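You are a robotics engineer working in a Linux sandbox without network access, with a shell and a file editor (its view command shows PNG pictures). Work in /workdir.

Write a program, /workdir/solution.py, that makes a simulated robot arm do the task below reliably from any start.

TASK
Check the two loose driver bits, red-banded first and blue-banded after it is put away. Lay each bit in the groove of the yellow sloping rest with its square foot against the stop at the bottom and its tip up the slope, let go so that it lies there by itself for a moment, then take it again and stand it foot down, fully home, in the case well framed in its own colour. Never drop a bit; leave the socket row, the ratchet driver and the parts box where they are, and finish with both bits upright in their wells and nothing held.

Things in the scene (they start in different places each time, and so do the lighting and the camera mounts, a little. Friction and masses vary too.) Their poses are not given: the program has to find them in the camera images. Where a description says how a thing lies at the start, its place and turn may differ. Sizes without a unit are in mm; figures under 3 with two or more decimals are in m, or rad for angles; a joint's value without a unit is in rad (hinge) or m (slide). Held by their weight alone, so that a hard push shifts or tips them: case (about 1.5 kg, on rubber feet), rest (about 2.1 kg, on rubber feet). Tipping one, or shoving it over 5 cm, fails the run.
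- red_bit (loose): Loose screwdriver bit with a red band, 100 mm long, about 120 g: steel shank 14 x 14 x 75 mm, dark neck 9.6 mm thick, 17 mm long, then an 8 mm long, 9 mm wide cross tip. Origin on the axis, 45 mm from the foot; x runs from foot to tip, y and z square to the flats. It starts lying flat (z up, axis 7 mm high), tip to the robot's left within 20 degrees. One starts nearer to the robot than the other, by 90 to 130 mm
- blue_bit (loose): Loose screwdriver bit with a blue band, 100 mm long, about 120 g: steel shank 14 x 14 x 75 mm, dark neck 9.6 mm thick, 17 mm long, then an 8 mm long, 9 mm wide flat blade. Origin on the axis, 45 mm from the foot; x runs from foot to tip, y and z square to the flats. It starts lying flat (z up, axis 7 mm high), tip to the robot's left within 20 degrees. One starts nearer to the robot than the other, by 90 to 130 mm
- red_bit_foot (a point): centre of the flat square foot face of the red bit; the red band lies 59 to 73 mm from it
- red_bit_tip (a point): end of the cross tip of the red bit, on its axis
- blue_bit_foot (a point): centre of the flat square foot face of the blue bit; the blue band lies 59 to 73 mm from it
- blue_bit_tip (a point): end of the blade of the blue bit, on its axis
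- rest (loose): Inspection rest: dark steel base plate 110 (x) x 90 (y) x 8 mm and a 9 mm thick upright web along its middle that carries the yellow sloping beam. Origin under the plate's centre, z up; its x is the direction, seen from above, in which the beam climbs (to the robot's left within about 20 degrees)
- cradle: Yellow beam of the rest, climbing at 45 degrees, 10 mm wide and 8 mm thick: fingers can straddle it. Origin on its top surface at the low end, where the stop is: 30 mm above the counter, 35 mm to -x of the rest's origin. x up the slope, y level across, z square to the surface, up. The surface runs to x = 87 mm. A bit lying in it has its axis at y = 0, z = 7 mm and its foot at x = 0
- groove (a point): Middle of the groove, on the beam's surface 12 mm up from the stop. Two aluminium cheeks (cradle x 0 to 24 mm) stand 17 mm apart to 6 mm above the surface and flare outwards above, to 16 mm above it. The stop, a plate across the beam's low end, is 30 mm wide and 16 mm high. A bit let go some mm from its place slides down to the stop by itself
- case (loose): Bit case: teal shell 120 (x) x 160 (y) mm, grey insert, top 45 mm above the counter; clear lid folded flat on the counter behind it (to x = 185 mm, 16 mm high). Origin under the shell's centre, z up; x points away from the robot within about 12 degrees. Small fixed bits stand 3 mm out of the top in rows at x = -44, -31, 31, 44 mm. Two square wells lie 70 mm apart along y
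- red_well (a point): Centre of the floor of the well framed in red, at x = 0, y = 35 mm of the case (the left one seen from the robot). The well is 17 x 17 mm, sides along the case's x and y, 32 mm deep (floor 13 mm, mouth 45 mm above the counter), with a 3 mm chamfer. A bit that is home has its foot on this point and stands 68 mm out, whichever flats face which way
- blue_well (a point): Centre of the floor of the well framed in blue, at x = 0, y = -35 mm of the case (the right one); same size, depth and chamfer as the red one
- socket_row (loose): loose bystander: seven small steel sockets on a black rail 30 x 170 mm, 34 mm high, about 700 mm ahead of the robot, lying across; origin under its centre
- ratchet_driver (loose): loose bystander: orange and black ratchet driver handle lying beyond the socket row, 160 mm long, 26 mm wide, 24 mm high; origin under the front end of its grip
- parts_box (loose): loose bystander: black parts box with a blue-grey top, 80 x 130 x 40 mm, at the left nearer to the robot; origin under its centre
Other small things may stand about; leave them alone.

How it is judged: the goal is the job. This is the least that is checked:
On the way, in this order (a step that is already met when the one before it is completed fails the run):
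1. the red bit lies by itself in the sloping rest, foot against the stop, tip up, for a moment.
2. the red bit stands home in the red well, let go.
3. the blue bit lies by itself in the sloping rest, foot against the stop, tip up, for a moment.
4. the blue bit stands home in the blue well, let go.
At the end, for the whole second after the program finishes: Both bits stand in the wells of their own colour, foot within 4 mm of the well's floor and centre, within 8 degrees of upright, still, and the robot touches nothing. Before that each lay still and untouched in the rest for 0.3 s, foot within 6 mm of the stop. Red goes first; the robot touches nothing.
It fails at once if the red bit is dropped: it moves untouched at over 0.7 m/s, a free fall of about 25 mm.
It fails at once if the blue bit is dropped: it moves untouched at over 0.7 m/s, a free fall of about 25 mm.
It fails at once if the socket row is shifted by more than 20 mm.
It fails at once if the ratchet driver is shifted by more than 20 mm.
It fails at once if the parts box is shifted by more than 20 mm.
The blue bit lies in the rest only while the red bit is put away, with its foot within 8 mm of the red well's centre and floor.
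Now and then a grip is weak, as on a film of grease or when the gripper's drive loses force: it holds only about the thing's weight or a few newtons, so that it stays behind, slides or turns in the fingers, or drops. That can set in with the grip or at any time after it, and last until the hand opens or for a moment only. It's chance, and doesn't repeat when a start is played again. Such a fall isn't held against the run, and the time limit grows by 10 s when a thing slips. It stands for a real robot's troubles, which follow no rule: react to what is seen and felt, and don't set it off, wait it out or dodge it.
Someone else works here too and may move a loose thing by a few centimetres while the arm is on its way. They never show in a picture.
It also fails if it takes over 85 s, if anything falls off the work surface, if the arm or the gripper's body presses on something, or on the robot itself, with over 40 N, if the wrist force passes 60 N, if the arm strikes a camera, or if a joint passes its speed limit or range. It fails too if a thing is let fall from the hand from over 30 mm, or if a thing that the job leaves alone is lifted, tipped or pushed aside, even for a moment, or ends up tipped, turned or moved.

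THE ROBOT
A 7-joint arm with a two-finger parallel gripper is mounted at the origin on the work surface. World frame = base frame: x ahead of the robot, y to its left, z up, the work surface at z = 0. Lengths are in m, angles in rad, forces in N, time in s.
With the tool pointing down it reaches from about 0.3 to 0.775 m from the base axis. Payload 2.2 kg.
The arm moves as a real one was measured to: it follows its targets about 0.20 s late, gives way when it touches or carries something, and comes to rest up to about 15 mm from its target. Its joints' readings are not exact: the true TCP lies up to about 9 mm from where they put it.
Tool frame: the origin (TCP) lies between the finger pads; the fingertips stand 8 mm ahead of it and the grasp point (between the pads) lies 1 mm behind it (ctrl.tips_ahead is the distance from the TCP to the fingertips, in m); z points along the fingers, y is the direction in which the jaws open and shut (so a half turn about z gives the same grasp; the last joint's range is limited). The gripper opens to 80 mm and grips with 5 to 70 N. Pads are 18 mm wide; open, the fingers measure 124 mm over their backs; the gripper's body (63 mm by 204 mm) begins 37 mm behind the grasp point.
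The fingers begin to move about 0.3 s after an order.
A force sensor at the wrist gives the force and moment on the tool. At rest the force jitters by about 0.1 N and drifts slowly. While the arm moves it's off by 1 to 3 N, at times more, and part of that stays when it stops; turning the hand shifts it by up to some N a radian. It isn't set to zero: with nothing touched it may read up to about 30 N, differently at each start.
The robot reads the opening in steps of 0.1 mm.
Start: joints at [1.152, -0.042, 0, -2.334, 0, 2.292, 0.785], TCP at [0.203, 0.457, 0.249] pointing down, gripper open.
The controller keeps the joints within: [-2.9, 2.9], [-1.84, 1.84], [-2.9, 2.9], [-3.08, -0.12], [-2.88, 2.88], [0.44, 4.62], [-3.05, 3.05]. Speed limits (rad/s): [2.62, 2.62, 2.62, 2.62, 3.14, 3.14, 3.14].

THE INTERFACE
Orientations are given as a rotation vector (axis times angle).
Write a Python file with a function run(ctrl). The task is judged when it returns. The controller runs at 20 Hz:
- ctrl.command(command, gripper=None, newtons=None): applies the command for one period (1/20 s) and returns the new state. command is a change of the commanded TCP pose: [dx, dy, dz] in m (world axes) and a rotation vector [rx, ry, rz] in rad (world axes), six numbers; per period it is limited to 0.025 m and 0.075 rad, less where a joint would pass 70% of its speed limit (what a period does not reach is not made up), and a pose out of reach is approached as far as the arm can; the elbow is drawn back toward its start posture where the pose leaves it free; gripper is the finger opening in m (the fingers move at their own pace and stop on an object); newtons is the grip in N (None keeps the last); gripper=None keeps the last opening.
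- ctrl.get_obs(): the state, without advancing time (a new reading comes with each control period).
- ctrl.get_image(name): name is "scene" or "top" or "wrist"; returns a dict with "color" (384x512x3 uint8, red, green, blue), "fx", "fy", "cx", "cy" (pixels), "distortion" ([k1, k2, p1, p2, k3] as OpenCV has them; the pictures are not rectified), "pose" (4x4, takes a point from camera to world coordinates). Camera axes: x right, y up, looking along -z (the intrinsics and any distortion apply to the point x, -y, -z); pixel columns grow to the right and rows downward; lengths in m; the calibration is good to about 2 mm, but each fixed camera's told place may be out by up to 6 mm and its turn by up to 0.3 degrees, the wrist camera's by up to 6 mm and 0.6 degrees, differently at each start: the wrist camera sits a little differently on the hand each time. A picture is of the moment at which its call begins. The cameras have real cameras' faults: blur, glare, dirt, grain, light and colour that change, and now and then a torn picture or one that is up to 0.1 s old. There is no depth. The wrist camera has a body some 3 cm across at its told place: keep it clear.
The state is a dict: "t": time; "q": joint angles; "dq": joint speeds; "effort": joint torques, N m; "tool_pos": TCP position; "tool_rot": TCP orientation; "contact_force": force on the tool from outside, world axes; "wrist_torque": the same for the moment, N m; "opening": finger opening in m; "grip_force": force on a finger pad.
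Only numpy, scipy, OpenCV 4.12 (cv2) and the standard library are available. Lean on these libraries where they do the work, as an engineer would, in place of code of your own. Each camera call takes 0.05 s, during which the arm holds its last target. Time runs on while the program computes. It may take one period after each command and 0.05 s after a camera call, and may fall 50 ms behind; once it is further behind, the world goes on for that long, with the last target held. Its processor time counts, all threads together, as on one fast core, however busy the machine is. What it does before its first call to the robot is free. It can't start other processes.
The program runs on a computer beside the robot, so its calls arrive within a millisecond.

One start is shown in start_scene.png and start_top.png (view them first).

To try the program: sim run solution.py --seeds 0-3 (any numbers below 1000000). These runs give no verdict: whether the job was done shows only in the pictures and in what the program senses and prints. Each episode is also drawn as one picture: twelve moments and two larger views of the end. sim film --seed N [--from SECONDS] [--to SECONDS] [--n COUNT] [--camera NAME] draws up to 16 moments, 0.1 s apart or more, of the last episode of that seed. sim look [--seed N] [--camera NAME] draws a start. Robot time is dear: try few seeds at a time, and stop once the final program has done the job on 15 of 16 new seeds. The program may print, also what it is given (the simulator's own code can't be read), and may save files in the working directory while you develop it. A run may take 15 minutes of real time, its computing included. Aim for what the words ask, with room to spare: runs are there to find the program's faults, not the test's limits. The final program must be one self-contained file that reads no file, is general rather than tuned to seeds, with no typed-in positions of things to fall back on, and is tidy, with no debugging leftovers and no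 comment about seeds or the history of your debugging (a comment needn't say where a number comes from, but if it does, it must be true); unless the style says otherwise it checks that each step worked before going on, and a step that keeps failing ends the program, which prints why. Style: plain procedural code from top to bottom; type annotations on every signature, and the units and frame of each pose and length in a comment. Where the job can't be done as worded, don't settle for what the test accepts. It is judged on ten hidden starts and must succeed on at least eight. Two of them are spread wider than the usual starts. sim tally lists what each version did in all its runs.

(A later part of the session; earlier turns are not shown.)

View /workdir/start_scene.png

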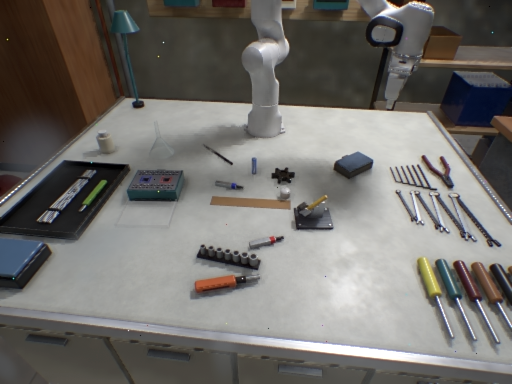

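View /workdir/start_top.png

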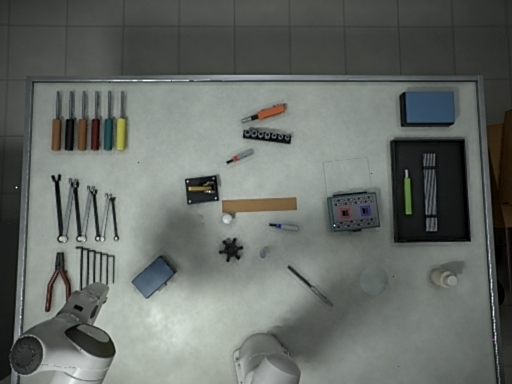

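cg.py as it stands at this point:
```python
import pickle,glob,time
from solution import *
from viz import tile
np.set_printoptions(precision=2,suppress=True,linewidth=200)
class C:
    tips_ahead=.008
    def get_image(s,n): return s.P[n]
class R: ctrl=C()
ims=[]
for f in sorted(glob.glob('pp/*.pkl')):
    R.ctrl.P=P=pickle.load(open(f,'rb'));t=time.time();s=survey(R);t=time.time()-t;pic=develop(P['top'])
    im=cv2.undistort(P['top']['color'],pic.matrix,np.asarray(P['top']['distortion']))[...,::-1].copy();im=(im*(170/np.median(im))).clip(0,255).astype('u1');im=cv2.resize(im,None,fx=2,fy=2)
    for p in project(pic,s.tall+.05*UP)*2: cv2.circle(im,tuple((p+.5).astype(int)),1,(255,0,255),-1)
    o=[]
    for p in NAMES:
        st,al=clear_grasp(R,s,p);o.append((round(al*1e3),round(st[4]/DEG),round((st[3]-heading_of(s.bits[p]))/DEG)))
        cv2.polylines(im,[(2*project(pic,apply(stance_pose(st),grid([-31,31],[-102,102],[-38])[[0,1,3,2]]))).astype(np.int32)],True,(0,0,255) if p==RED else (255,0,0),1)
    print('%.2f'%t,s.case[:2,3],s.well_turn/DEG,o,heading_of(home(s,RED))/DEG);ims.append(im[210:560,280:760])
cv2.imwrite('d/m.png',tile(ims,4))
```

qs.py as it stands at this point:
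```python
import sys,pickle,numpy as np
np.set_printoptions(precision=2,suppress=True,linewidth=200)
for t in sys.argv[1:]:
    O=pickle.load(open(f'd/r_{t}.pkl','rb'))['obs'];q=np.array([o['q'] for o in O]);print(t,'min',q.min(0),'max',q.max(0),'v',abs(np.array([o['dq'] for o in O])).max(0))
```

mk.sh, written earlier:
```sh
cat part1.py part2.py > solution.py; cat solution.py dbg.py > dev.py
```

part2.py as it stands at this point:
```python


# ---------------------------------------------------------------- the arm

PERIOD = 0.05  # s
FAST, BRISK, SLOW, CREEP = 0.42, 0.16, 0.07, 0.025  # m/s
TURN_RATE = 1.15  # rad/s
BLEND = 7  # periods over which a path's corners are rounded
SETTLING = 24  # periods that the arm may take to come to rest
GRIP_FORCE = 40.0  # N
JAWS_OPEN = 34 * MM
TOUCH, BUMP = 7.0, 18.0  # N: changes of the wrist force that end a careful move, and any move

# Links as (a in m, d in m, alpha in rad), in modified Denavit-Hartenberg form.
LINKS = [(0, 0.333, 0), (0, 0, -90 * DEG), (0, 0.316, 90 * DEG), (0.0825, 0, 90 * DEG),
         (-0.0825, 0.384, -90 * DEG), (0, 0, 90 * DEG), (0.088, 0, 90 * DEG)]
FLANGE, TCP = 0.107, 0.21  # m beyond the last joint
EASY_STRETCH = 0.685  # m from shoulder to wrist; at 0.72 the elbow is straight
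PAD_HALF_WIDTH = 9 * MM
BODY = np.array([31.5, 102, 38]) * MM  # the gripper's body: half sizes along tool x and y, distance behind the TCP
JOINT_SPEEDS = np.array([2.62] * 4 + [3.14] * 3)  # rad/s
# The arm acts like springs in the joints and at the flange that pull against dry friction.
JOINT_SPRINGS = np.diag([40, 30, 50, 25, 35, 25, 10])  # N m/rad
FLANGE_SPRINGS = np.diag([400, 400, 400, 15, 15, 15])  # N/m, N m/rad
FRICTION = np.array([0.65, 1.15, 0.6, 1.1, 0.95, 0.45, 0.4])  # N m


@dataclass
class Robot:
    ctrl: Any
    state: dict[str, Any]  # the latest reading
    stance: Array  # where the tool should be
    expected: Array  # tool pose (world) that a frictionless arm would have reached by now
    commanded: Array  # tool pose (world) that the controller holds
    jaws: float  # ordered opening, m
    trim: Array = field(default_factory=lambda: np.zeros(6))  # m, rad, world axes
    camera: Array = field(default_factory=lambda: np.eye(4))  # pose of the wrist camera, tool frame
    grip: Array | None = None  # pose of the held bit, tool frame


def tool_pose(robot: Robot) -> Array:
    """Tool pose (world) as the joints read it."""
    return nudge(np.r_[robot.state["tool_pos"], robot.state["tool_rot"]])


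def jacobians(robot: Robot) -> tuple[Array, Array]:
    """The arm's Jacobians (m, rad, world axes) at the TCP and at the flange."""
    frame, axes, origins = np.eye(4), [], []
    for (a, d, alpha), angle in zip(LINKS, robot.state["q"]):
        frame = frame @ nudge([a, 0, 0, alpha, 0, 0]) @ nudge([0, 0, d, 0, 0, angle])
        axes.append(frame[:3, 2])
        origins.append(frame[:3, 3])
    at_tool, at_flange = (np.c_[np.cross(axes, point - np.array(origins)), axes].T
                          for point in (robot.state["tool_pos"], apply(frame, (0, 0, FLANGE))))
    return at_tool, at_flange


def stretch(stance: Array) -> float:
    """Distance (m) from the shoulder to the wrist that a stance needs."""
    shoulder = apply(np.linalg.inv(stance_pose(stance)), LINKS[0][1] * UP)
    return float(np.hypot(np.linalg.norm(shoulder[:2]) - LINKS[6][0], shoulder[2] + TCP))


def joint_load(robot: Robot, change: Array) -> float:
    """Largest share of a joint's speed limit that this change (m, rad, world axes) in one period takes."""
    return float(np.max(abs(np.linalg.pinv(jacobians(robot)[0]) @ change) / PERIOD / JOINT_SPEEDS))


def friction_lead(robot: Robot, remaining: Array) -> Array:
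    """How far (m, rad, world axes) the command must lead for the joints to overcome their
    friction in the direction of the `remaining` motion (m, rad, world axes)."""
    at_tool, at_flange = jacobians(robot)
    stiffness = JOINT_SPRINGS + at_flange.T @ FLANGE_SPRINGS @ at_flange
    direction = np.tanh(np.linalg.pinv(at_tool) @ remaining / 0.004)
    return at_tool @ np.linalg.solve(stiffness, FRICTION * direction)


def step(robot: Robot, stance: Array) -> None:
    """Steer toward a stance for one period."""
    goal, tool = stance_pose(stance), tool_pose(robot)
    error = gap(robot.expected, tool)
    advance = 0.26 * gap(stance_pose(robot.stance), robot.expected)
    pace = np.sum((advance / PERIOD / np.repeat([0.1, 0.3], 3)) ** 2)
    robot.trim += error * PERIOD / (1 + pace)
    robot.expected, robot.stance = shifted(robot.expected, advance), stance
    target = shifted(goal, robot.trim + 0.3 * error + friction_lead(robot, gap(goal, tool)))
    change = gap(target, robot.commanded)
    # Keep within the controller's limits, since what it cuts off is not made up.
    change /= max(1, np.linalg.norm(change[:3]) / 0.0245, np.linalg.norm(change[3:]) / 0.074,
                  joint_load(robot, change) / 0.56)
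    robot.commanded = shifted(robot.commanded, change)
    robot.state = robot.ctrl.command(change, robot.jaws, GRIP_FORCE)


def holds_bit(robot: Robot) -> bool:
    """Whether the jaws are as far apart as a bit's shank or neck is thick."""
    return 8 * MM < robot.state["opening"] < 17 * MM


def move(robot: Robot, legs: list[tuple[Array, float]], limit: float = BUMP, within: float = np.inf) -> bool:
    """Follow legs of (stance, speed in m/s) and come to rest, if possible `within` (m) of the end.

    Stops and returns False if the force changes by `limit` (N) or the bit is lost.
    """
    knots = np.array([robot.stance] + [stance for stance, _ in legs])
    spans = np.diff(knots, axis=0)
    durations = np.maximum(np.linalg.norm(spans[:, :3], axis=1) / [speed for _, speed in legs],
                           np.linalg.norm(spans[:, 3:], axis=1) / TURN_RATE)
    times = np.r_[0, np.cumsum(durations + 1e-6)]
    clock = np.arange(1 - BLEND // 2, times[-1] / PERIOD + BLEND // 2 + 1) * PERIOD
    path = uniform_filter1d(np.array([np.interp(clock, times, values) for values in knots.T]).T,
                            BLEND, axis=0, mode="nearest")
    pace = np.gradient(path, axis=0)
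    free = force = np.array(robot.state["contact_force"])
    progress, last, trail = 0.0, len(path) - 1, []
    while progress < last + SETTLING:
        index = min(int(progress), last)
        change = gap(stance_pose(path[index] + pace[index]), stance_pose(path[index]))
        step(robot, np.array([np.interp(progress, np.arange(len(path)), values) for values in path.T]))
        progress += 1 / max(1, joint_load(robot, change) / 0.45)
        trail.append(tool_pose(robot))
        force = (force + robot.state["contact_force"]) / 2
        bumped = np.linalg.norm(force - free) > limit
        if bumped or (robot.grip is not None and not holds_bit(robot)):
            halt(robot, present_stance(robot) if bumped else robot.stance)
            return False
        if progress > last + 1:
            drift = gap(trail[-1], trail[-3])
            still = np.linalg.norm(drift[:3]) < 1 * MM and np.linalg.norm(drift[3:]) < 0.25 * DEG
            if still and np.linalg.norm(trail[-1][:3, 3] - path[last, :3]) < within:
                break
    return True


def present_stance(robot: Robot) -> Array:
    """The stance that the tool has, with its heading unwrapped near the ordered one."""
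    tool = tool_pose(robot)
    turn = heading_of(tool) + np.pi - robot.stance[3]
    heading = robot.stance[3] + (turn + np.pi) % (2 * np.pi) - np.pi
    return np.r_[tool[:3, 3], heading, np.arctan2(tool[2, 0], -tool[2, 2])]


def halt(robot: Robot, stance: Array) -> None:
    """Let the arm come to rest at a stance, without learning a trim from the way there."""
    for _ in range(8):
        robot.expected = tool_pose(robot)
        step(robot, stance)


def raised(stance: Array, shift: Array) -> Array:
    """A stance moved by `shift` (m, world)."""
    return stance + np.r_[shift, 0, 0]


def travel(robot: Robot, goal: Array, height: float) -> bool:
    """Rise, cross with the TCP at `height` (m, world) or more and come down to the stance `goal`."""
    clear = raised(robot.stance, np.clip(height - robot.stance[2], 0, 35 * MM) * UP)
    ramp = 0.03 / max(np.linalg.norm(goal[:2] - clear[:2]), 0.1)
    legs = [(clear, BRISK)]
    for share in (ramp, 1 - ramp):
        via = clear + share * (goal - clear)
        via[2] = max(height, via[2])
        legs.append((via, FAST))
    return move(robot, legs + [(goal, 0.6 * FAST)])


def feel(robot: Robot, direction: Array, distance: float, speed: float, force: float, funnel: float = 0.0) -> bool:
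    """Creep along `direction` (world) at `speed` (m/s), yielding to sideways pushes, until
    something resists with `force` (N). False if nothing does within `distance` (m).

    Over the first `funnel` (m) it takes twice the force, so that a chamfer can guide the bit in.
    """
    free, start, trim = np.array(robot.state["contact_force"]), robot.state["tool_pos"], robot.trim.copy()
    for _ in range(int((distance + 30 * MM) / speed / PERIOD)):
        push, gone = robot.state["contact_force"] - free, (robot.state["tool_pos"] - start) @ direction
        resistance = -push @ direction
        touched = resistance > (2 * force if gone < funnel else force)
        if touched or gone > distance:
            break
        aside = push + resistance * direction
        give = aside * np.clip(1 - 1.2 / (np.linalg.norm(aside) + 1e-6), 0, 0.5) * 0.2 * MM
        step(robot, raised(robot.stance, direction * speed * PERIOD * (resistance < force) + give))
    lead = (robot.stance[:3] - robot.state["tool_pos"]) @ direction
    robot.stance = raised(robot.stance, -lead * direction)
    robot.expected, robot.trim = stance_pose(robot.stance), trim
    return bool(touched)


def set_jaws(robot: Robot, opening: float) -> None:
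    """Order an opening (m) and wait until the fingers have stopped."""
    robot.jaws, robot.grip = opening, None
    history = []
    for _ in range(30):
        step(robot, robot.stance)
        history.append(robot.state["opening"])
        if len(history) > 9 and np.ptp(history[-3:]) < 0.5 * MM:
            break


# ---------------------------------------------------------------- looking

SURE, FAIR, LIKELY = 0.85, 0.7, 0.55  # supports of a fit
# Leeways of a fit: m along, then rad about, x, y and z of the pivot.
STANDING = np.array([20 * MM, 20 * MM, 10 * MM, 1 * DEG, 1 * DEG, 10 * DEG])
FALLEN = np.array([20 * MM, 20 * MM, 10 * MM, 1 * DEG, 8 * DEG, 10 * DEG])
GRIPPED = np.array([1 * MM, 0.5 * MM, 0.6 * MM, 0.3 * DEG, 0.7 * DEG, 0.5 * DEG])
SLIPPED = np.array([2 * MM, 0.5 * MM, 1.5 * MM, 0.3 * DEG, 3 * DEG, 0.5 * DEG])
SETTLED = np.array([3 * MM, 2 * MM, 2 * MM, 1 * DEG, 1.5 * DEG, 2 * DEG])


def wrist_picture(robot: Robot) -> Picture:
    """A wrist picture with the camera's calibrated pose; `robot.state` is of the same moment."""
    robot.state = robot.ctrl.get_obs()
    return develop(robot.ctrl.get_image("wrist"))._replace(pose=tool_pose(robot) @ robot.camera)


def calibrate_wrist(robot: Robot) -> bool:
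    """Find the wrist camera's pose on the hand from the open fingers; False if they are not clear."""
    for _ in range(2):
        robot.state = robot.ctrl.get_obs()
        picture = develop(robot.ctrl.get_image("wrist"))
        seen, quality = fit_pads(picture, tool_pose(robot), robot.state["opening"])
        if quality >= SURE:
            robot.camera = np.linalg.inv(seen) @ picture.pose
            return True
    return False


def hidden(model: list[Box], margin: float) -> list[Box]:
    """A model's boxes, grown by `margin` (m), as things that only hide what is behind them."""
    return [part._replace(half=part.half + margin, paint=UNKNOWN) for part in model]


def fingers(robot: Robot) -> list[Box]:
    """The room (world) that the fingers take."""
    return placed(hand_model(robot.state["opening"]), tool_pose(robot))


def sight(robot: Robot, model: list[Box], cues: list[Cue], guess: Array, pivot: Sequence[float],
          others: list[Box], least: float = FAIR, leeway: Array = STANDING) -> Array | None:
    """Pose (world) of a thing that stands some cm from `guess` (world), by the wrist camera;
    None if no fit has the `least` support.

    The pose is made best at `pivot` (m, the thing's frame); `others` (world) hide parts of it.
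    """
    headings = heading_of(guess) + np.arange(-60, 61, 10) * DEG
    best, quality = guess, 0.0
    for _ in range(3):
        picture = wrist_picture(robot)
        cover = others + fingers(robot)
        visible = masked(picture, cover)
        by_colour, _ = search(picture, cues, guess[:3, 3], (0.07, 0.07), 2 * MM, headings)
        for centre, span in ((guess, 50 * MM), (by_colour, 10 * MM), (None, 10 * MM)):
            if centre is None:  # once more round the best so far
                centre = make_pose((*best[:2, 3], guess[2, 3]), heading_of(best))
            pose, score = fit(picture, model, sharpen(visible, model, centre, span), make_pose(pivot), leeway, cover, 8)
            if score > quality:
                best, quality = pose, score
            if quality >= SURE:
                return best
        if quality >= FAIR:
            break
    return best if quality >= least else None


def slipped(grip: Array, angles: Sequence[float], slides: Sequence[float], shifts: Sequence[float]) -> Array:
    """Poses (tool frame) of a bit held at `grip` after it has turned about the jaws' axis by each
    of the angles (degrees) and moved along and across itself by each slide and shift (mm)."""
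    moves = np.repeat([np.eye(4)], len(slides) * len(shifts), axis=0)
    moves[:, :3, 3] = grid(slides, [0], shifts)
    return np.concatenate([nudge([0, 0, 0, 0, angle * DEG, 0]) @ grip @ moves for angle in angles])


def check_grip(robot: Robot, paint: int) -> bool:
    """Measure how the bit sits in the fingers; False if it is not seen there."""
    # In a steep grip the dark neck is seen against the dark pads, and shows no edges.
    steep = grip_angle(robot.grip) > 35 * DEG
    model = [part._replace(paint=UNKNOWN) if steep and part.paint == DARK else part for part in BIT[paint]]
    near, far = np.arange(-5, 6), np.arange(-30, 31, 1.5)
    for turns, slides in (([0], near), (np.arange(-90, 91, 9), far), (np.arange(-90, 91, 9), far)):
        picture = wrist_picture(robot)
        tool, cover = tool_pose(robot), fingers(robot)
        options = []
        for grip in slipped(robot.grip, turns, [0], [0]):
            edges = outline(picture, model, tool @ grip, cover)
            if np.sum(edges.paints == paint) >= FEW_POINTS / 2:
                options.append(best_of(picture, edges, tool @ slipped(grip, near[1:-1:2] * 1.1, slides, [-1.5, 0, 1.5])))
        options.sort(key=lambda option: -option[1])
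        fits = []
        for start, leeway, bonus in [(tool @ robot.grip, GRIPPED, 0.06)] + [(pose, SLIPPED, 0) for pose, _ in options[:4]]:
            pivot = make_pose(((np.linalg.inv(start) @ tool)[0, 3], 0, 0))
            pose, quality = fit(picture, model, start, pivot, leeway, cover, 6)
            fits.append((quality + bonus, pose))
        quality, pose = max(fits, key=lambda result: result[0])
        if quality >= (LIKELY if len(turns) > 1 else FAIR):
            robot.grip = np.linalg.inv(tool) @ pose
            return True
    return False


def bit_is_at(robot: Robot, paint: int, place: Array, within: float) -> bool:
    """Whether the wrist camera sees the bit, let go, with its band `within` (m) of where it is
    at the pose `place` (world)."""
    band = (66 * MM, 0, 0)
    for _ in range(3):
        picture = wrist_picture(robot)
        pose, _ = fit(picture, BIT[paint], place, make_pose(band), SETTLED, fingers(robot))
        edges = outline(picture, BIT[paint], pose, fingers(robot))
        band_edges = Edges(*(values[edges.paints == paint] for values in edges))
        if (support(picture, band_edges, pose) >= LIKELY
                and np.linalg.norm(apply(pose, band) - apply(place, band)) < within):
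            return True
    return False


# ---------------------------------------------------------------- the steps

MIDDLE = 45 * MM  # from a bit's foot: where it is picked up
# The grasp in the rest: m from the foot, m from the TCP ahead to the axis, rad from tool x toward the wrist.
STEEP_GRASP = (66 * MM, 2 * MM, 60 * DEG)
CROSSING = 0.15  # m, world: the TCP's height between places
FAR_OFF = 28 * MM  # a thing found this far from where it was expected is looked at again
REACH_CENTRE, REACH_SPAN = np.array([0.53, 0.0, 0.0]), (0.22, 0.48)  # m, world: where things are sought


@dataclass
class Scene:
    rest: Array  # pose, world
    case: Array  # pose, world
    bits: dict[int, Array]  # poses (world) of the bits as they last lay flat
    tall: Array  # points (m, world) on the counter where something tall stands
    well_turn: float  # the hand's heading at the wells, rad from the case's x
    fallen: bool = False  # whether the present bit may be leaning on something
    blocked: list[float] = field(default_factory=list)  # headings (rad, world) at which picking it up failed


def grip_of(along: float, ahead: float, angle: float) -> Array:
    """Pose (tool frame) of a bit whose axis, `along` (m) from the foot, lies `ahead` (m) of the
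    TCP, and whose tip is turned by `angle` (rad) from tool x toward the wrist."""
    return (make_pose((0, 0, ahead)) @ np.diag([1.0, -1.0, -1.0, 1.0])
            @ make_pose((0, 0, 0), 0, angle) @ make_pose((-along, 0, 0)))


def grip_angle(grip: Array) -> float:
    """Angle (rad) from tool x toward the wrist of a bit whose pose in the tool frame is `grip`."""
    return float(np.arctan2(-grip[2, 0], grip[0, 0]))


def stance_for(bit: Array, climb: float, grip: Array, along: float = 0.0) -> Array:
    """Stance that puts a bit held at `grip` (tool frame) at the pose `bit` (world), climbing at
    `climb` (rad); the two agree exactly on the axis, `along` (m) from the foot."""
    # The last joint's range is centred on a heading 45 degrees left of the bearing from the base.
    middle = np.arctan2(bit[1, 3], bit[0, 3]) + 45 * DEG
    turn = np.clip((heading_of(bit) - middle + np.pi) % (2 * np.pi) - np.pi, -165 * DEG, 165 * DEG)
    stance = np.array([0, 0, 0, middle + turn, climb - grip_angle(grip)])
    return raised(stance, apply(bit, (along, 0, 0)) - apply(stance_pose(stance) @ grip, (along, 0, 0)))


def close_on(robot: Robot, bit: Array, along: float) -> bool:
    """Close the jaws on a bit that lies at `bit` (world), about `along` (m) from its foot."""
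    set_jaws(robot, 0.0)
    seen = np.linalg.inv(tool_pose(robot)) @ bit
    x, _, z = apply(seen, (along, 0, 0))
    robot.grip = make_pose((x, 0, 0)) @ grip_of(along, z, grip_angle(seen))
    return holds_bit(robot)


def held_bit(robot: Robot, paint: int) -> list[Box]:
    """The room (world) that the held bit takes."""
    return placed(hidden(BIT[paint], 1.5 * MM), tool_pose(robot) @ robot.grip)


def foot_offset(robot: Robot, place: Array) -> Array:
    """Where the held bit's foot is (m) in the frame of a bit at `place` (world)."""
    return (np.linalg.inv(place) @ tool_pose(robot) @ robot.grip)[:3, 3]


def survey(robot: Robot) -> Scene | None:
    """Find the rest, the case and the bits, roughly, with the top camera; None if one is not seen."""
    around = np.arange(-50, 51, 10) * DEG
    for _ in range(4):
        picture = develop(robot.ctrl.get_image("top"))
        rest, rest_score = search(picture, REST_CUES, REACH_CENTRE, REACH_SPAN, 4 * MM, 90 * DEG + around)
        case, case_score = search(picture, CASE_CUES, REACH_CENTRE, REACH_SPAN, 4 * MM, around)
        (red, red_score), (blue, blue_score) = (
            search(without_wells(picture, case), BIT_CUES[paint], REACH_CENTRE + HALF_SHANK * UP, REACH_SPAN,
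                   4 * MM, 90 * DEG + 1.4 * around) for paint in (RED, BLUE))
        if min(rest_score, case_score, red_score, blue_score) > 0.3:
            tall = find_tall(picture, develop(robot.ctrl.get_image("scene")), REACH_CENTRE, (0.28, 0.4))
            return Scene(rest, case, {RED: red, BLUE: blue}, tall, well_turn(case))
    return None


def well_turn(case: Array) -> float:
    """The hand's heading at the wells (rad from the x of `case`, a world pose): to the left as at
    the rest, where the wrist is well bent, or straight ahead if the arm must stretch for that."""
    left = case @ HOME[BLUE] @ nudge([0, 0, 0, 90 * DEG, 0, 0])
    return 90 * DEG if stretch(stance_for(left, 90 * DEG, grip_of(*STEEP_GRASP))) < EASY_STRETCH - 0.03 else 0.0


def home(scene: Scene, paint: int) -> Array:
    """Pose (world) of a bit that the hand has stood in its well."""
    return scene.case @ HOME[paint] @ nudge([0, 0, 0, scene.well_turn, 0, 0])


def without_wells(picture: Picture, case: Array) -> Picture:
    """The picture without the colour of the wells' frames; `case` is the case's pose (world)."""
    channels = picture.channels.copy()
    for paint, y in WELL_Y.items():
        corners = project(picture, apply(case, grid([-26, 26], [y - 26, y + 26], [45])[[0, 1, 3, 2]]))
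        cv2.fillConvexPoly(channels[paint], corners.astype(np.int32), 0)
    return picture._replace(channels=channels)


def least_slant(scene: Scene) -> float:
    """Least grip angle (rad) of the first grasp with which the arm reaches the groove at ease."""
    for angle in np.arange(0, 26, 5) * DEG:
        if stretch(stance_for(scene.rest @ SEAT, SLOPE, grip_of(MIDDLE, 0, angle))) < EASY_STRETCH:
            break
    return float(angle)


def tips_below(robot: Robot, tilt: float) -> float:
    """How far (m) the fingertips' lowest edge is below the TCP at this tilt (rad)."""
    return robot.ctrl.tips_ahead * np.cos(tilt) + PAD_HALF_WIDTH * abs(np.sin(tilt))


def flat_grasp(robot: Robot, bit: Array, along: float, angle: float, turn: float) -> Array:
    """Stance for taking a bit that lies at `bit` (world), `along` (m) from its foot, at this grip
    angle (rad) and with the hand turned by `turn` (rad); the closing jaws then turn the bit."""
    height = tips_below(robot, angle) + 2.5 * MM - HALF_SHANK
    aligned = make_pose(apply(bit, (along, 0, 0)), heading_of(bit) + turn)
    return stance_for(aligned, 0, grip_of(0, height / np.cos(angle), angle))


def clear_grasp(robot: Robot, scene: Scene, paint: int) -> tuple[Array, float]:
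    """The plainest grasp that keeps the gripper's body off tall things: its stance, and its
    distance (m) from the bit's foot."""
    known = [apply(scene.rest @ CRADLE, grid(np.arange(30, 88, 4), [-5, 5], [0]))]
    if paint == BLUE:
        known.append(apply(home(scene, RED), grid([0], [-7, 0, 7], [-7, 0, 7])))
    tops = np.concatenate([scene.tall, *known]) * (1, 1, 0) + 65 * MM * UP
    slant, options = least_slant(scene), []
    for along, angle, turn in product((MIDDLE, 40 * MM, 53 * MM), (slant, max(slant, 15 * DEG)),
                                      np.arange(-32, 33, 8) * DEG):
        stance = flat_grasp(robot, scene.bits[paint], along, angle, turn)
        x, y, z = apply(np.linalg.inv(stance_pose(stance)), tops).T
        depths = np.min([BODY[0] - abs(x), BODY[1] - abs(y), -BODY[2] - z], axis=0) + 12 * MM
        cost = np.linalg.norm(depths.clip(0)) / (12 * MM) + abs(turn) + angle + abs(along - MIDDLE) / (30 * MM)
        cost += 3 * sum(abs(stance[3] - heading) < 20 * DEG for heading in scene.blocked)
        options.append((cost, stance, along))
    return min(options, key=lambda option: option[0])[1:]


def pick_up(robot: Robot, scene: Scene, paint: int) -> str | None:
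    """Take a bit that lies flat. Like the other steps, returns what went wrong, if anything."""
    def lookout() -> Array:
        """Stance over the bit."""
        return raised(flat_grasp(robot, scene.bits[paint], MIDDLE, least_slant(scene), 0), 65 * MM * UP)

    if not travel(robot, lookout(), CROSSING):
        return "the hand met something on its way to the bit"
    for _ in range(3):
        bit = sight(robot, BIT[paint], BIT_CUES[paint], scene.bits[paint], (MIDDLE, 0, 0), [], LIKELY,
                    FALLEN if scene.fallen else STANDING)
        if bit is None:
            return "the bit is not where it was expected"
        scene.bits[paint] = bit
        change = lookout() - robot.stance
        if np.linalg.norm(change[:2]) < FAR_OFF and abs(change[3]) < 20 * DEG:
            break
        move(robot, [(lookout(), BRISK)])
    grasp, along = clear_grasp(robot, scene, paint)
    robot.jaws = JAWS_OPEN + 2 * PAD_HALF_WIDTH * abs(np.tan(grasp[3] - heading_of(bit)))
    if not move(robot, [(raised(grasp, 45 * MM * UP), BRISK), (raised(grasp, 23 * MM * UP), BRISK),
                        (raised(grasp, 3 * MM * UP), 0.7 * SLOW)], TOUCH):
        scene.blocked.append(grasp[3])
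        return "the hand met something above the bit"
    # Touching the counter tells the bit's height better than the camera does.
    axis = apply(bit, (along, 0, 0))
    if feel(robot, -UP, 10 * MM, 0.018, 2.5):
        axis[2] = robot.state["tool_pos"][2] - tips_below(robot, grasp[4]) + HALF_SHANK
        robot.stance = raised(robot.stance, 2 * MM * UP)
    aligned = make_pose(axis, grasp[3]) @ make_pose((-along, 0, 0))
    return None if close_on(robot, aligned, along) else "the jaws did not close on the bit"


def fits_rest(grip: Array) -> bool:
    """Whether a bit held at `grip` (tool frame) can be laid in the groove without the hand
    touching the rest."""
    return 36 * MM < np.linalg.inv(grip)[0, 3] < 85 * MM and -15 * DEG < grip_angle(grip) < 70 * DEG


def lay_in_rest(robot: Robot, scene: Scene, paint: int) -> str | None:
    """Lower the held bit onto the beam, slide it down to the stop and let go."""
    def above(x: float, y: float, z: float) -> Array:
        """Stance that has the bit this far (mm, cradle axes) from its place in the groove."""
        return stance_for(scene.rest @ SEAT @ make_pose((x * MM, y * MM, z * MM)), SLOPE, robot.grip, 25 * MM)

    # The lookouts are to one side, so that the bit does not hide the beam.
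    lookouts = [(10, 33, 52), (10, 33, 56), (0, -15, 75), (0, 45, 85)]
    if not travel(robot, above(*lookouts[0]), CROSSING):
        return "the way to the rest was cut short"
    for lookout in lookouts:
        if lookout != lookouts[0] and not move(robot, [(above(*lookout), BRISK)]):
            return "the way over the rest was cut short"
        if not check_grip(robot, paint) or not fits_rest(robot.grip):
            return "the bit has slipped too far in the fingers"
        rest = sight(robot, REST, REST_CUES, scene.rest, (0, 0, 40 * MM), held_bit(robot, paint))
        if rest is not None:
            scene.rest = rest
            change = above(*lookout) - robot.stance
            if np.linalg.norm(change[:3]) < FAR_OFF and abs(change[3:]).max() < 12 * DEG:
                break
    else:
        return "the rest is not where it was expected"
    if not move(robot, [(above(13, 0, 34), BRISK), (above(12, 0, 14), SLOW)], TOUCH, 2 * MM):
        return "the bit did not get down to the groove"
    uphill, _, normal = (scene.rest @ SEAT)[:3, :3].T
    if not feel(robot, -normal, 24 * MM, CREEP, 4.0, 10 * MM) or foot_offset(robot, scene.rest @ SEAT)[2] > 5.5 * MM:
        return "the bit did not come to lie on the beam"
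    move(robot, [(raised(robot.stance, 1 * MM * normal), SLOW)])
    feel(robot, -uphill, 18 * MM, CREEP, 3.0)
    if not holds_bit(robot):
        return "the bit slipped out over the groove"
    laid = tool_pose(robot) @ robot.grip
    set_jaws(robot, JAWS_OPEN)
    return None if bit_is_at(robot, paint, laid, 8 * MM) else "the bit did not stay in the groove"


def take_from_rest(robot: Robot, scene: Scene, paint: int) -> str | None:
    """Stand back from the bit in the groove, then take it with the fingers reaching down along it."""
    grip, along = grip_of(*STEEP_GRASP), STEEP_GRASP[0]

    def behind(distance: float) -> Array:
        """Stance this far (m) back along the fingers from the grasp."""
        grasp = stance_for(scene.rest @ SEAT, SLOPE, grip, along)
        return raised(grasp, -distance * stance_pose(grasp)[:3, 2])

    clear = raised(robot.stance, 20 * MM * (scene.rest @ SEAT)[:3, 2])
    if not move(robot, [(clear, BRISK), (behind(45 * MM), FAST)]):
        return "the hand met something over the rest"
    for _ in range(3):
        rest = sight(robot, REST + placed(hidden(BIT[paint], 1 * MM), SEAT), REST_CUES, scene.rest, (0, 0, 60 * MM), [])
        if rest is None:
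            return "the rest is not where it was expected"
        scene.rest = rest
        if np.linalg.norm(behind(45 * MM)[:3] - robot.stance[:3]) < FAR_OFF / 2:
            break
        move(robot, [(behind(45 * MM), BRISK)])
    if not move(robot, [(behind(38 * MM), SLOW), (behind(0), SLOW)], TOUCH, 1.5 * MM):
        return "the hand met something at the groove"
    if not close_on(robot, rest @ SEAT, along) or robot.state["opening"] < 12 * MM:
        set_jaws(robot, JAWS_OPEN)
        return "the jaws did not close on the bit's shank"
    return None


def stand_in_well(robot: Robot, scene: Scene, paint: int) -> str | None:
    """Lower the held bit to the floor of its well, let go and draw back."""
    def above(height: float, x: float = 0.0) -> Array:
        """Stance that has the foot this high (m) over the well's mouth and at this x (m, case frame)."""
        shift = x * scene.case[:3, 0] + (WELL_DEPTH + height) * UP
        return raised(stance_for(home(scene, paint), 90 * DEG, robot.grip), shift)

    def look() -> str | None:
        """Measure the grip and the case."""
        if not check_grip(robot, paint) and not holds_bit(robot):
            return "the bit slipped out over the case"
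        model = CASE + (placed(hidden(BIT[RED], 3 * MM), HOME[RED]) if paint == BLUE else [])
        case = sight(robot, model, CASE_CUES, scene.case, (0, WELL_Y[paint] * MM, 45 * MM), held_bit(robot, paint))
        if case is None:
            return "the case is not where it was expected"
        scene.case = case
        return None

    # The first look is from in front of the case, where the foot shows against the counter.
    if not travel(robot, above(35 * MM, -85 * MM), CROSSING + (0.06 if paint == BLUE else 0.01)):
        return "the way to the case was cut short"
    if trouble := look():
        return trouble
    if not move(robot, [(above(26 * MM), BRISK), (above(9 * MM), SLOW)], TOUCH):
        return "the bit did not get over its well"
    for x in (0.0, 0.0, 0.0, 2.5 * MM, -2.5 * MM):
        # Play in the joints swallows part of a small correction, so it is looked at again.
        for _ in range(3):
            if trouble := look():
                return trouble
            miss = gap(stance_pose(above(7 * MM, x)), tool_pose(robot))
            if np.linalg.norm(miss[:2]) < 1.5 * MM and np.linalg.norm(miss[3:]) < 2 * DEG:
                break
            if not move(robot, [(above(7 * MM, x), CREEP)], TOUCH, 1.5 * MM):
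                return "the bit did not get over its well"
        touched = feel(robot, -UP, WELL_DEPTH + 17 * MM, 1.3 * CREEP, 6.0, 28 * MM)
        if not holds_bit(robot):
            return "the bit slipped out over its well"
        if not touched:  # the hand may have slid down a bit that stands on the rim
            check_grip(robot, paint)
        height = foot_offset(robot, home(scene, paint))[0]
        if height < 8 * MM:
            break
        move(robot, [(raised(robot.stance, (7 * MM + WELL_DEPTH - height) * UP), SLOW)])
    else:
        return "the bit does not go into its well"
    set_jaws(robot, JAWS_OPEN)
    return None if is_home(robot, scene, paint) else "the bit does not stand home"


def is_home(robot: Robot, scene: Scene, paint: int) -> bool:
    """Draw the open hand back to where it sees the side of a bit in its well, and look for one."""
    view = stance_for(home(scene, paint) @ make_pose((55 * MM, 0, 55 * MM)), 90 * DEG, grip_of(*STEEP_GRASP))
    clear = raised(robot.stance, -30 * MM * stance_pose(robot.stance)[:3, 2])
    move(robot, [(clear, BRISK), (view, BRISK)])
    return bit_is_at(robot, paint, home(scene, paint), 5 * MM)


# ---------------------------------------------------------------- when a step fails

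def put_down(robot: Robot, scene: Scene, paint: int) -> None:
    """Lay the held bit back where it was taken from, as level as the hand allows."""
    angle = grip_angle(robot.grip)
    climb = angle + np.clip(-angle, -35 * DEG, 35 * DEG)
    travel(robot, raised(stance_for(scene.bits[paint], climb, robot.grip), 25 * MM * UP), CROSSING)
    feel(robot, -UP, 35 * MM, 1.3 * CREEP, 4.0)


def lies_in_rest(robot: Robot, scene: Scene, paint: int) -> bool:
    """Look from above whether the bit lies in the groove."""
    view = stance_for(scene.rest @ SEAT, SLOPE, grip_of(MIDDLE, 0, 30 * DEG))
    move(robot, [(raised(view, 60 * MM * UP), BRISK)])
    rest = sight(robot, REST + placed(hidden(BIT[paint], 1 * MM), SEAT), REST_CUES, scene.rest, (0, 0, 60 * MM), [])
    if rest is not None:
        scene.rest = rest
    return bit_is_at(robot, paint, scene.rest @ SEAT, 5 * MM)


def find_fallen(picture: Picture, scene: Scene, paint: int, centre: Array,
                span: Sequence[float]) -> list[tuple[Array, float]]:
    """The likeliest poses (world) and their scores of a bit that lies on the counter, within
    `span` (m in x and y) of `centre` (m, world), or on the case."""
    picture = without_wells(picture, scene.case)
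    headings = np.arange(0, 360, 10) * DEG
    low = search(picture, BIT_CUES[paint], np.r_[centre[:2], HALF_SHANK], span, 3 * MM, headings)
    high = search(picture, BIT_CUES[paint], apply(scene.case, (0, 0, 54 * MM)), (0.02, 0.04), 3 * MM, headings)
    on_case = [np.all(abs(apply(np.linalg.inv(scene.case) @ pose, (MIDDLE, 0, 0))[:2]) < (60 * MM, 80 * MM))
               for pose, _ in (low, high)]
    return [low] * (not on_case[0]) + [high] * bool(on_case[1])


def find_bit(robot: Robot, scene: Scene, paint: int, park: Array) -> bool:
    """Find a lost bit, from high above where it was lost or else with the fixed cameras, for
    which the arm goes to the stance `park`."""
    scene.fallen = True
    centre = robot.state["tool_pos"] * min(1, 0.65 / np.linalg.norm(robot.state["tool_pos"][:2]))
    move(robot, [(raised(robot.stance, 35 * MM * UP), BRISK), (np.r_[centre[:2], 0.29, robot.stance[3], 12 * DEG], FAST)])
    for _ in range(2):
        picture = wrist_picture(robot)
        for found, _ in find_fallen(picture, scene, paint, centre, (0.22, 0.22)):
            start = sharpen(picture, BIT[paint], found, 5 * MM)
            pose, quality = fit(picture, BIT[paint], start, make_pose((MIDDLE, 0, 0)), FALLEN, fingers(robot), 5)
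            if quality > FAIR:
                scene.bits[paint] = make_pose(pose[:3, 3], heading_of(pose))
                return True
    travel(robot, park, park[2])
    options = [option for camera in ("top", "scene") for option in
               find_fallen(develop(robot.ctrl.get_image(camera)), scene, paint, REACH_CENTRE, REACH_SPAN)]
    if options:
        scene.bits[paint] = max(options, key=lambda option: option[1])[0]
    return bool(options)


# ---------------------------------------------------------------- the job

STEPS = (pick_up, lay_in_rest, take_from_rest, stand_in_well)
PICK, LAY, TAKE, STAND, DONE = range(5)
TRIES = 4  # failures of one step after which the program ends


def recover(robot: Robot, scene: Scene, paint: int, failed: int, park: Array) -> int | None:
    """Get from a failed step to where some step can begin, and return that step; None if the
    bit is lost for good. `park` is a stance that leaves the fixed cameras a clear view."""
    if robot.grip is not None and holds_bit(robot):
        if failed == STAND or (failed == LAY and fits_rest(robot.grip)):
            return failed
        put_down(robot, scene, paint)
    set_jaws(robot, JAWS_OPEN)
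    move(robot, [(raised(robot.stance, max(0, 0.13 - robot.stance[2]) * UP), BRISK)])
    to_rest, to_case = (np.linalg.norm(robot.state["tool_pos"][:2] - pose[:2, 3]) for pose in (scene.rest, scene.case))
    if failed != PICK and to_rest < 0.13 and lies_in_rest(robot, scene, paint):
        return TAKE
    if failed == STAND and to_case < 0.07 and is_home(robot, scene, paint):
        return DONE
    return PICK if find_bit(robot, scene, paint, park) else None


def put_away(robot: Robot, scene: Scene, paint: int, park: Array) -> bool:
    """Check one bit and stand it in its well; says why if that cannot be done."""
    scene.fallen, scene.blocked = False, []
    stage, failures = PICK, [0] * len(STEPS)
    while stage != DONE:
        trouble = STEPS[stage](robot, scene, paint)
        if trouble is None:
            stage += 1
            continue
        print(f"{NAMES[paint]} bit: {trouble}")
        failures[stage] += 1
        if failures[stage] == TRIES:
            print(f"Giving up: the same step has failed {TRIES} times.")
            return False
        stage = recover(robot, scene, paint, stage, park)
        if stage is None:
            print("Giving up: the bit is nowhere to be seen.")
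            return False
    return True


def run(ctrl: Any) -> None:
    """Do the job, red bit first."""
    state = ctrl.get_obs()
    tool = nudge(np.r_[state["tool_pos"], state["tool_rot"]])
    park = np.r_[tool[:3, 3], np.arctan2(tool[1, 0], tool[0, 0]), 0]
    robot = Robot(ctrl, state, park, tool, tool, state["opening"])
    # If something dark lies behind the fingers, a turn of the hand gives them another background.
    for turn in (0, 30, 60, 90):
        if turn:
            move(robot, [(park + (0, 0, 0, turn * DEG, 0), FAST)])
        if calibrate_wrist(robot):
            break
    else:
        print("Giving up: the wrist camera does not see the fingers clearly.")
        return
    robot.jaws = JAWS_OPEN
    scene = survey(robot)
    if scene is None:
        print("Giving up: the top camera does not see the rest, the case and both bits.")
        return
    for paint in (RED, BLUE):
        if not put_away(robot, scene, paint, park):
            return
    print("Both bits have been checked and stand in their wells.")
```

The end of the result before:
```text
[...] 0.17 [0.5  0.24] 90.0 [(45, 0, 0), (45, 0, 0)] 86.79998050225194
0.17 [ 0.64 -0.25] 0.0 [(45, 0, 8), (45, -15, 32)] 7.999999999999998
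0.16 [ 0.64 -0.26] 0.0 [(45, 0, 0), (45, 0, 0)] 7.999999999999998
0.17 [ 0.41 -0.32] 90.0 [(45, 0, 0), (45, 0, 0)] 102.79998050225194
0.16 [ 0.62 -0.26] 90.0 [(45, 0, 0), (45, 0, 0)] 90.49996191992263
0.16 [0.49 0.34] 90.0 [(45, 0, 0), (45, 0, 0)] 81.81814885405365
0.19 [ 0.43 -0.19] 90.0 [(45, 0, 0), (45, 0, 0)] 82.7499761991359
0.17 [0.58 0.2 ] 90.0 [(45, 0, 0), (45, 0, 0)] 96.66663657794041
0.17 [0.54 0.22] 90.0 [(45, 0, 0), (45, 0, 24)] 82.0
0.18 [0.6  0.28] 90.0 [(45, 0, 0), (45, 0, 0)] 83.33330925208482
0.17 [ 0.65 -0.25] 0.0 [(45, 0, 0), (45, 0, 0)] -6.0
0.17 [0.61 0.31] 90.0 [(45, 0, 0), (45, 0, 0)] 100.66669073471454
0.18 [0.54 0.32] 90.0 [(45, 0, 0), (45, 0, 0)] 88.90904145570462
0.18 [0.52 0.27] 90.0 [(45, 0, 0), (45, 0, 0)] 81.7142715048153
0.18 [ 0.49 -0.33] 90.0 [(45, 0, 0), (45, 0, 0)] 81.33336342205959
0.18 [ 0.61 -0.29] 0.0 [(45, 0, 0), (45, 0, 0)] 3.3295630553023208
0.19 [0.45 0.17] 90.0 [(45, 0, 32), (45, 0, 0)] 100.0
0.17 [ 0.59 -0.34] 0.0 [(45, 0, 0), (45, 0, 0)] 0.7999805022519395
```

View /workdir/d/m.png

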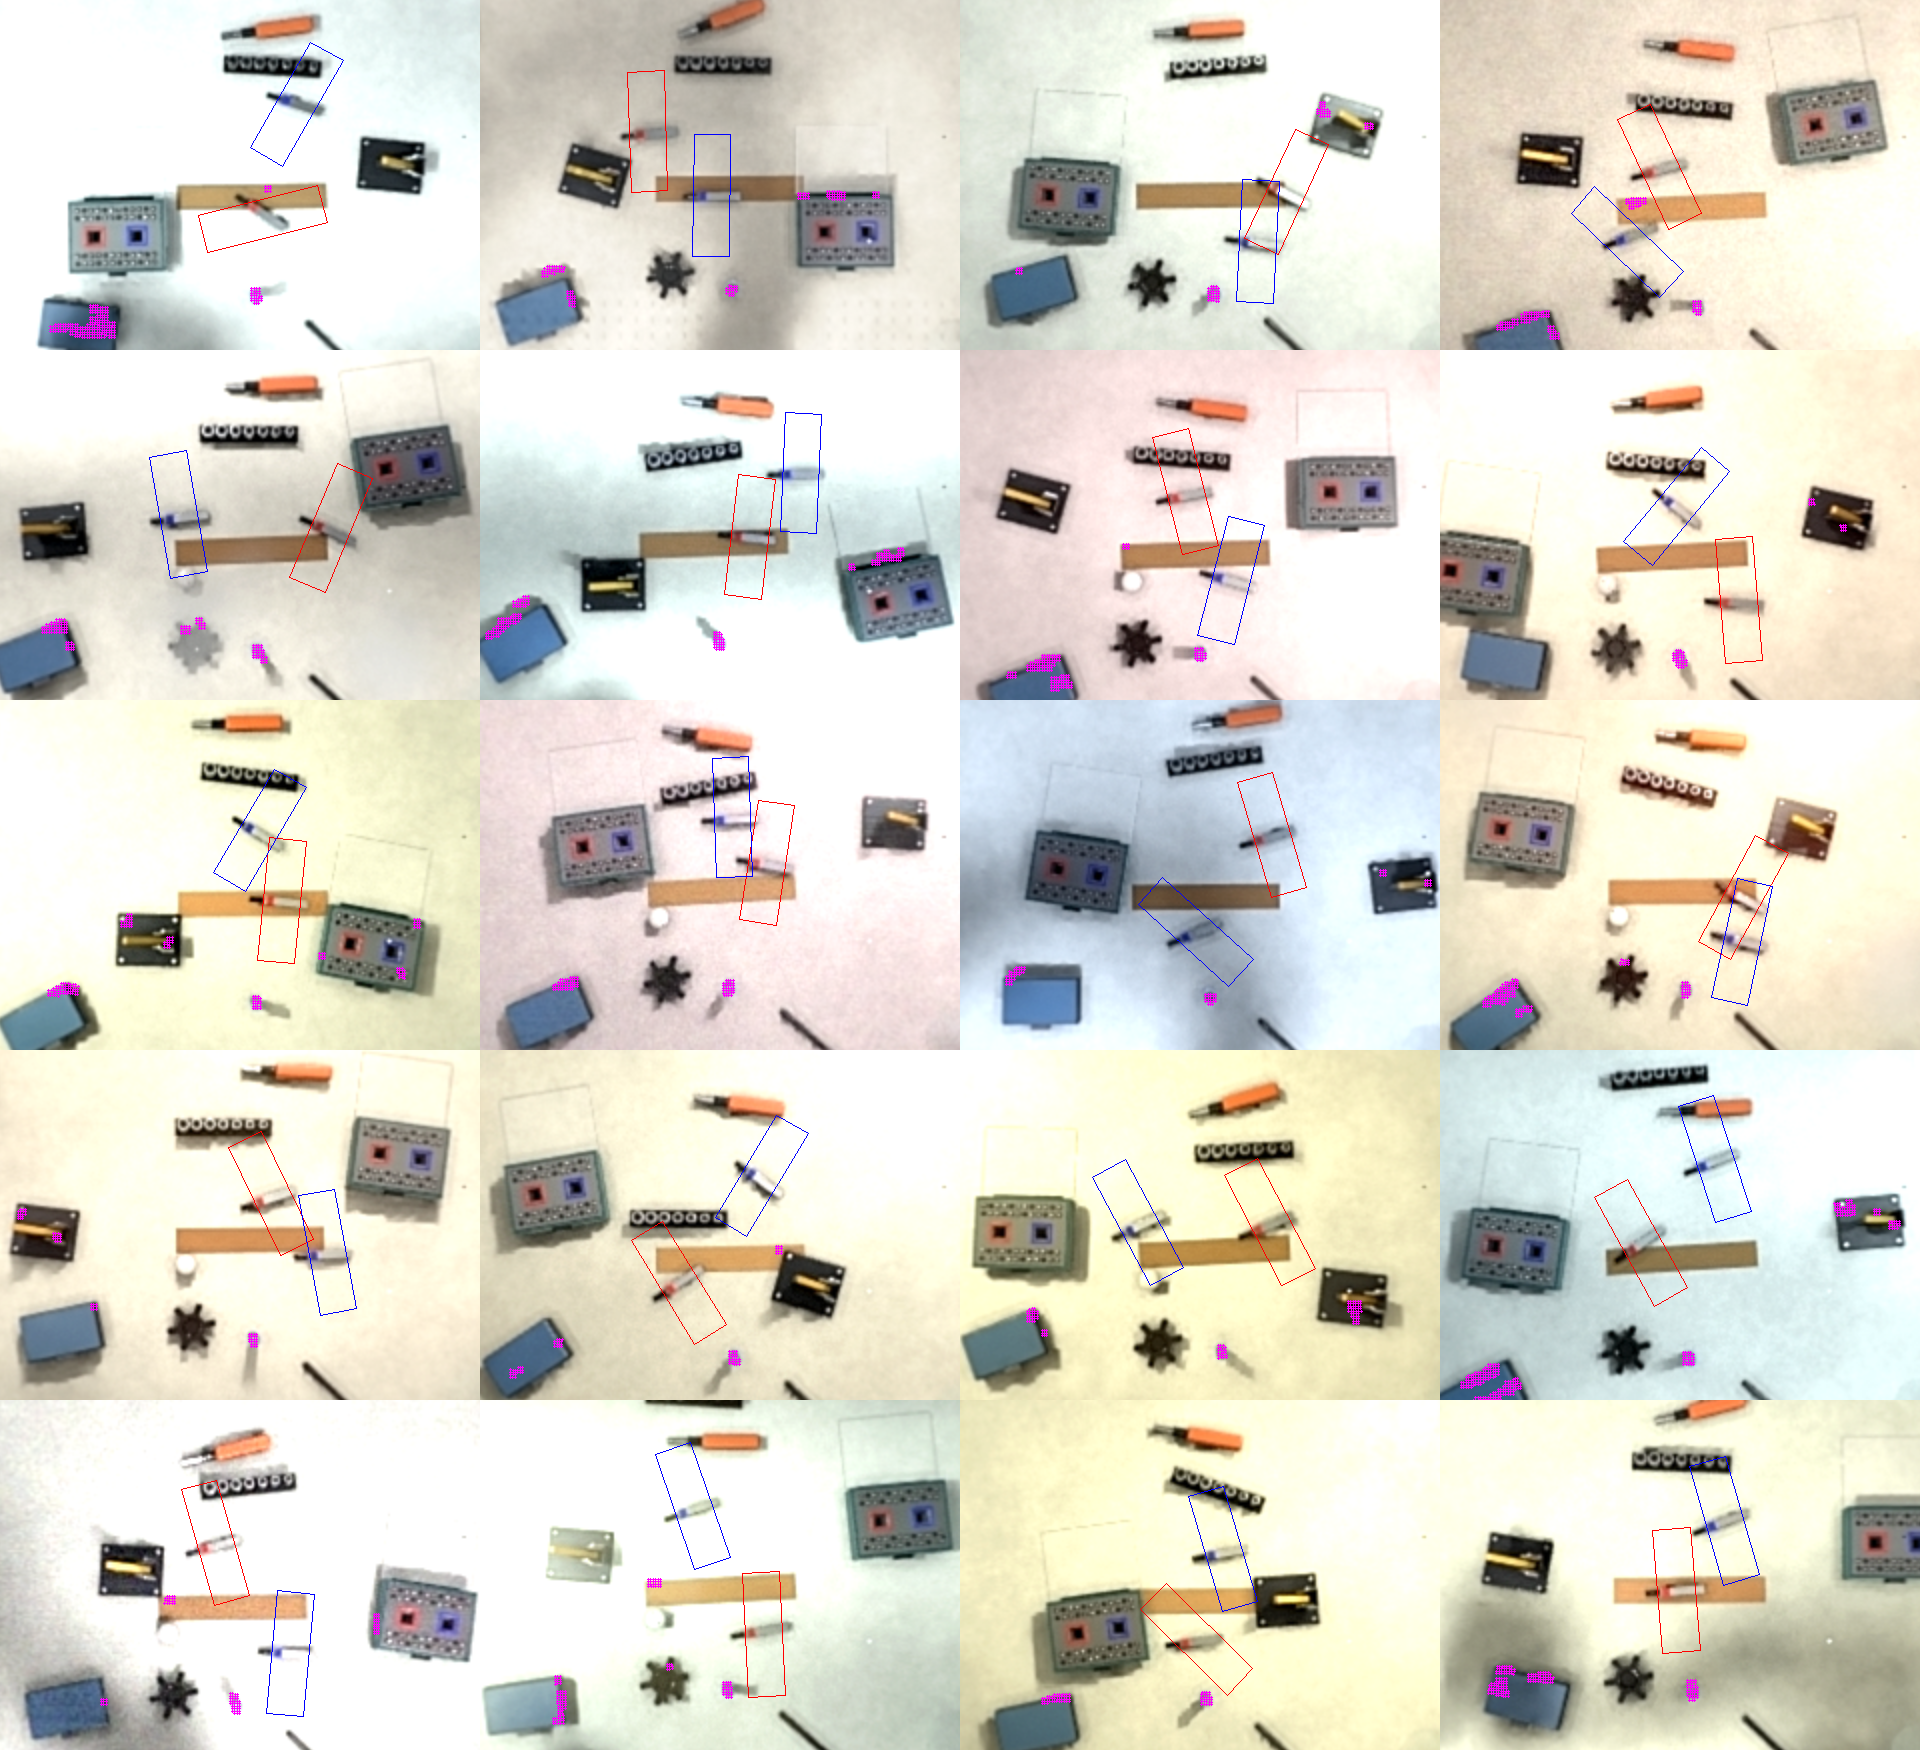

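```bash
cd /workdir && python3 - <<'E'
s=open('part2.py').read()
s=s.replace('''            return Scene(rest, case, {RED''','''            for bit in (red, blue):  # a bit and a mark on the counter beside it can add up to something tall
                tall = tall[np.linalg.norm(tall - apply(bit, (MIDDLE, 0, 0)), axis=1) > 55 * MM]
            return Scene(rest, case, {RED''')
s=s.replace('''    known = [apply(scene.rest @ CRADLE, grid(np.arange(30, 88, 4), [-5, 5], [0]))]
''','''    known = [apply(scene.rest @ CRADLE, grid(np.arange(30, 88, 4), [-5, 5], [0])),
             apply(scene.case, grid(np.arange(-50, 51, 20), np.arange(-70, 71, 20), [0]))]
''')
s=s.replace('''    for along, angle, turn in product((MIDDLE, 40 * MM, 53 * MM), (slant, max(slant, 15 * DEG)),
                                      np.arange(-32, 33, 8) * DEG):
        stance = flat_grasp(robot, scene.bits[paint], along, angle, turn)
''','''    for along, turn in product((MIDDLE, 40 * MM, 53 * MM), np.arange(-32, 33, 8) * DEG):
        stance = flat_grasp(robot, scene.bits[paint], along, slant, turn)
''').replace("abs(turn) + angle + abs","abs(turn) + abs")
open('part2.py','w').write(s)
E
sh mk.sh; OMP_NUM_THREADS=1 python3 cg.py | cut -c1-70; sim run dev.py --seeds 34,24,26 | cut -c1-600;  python3 qs.py $(ls -t d/r_*.pkl | sed 's/[^0-9]//g' | head -3)
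```

```text
0.19 [0.43 0.23] 90.0 [(45, 0, 0), (45, 0, 0)] 92.0
0.18 [ 0.44 -0.19] 90.0 [(45, 0, 0), (45, 0, 0)] 91.0
0.17 [0.5  0.24] 90.0 [(45, 0, 0), (45, 0, 0)] 86.79998050225194
0.18 [ 0.64 -0.25] 0.0 [(45, 0, 8), (53, 0, 32)] 7.999999999999998
0.17 [ 0.64 -0.26] 0.0 [(45, 0, 24), (45, 0, 0)] 7.999999999999998
0.17 [ 0.41 -0.32] 90.0 [(45, 0, 0), (45, 0, 0)] 102.79998050225194
0.19 [ 0.62 -0.26] 90.0 [(45, 0, 0), (45, 0, 0)] 90.49996191992263
0.18 [0.49 0.34] 90.0 [(45, 0, 0), (45, 0, 0)] 81.81814885405365
0.16 [ 0.43 -0.19] 90.0 [(45, 0, 0), (45, 0, 0)] 82.7499761991359
0.17 [0.58 0.2 ] 90.0 [(45, 0, 0), (45, 0, 0)] 96.66663657794041
0.16 [0.54 0.22] 90.0 [(45, 0, 0), (45, 0, 24)] 82.0
0.17 [0.6  0.28] 90.0 [(45, 0, 0), (45, 0, 0)] 83.33330925208482
0.16 [ 0.65 -0.25] 0.0 [(45, 0, 0), (45, 0, 0)] -6.0
0.17 [0.61 0.31] 90.0 [(45, 0, 0), (45, 0, 0)] 100.66669073471454
0.16 [0.54 0.32] 90.0 [(45, 0, 0), (45, 0, 0)] 88.90904145570462
0.17 [0.52 0.27] 90.0 [(45, 0, 0), (45, 0, 0)] 81.7142715048153
0.22 [ 0.49 -0.33] 90.0 [(45, 0, 0), (45, 0, 0)] 81.33336342205959
0.17 [ 0.61 -0.29] 0.0 [(45, 0, 0), (45, 0, 0)] 3.3295630553023208
0.18 [0.45 0.17] 90.0 [(45, 0, 32), (45, 0, 0)] 100.0
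0.16 [ 0.59 -0.34] 0.0 [(45, 0, 0), (45, 0, 0)] 0.7999805022519395
seed 34: ran (59.14 s, 3.29 s of it while the program computed)
  peaks (forces smoothed over 0.04 s; joint_speed as a share of its limit): {'wrist_N': 13.0, 'joint_speed': 0.53}
  printed:
    blue bit: the hand met something above the bit
    Both bits have been checked and stand in their wells.
    LOG 21982475 cam [ 84.  -13.6 -83.5] mingrip 9.918318539857864 29.3 move False err [ 0.1 0.7 3.2 0.5 0.1 -0.1] dF [-0.2 -0.1 0.4] max 17.3 open 34.0 grip 0 | 29.3 << pick_up the hand met something above the bit | 32.9 << recover 0
seed 24: ran (50.02 s, 2.17 s of it while the program computed)
  peaks (forces smoothed over 0.04 s; joint_speed as a share of its limit): {'wrist_N': 9.98, 'joint_speed': 0.69}; upsets: ['red_bit was moved 35 mm at 1.7 s']
  printed:
    Both bits have been checked and stand in their wells.
    LOG 21953369 cam [ 76.3 -11.8 -87.2] mingrip 39.905871748924255 
seed 26: ran (43.0 s, 13.05 s of it while the program computed)
  peaks (forces smoothed over 0.04 s; joint_speed as a share of its limit): {'wrist_N': 8.57, 'joint_speed': 0.5}
  printed:
    red bit: the rest is not where it was expected
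    red bit: the rest is not where it was expected
    red bit: the rest is not where it was expected
    red bit: the rest is not where it was expected
    Giving up: the same step has failed 4 times.
    LOG 21977351 cam [ 84.8 -15.1 -82.9] mingrip 39.971646666526794 16.3 << lay_in_rest the rest is not where it was expected | 16.3 << recover 1 | 24.6 << lay_in_rest the rest is not where it was expected | 24.6 << recover 1 | 33.2 << lay_in_rest the rest is not where it was expected | 33.2 << recover 1 | 41.5 << lay_in_rest the rest is not where it was expected
seed 24 drawn, picture: /workdir/pics/film_50_24.png
seed 26 drawn, picture: /workdir/pics/film_50_26.png
seed 34 drawn, picture: /workdir/pics/film_50_34.png
3 run
21982475 min [-0.77 -0.24 -0.58 -2.74 -0.5   1.85 -1.85] max [ 1.15  0.68  0.26 -1.87  1.08  2.96  0.79] v [0.82 0.89 0.63 0.91 1.63 1.17 1.65]
21977351 min [-0.99 -0.17 -0.49 -2.6  -0.08  1.34 -1.82] max [ 1.15  1.21  0.24 -0.73  0.4   2.6   0.79] v [0.98 0.84 0.52 1.12 0.63 1.27 1.56]
21953369 min [-0.77 -0.31 -0.86 -2.76 -0.37  2.1  -1.82] max [ 1.15  0.74  0.38 -1.85  1.32  2.88  0.79] v [0.91 0.96 0.89 1.05 1.91 0.82 2.15]
```

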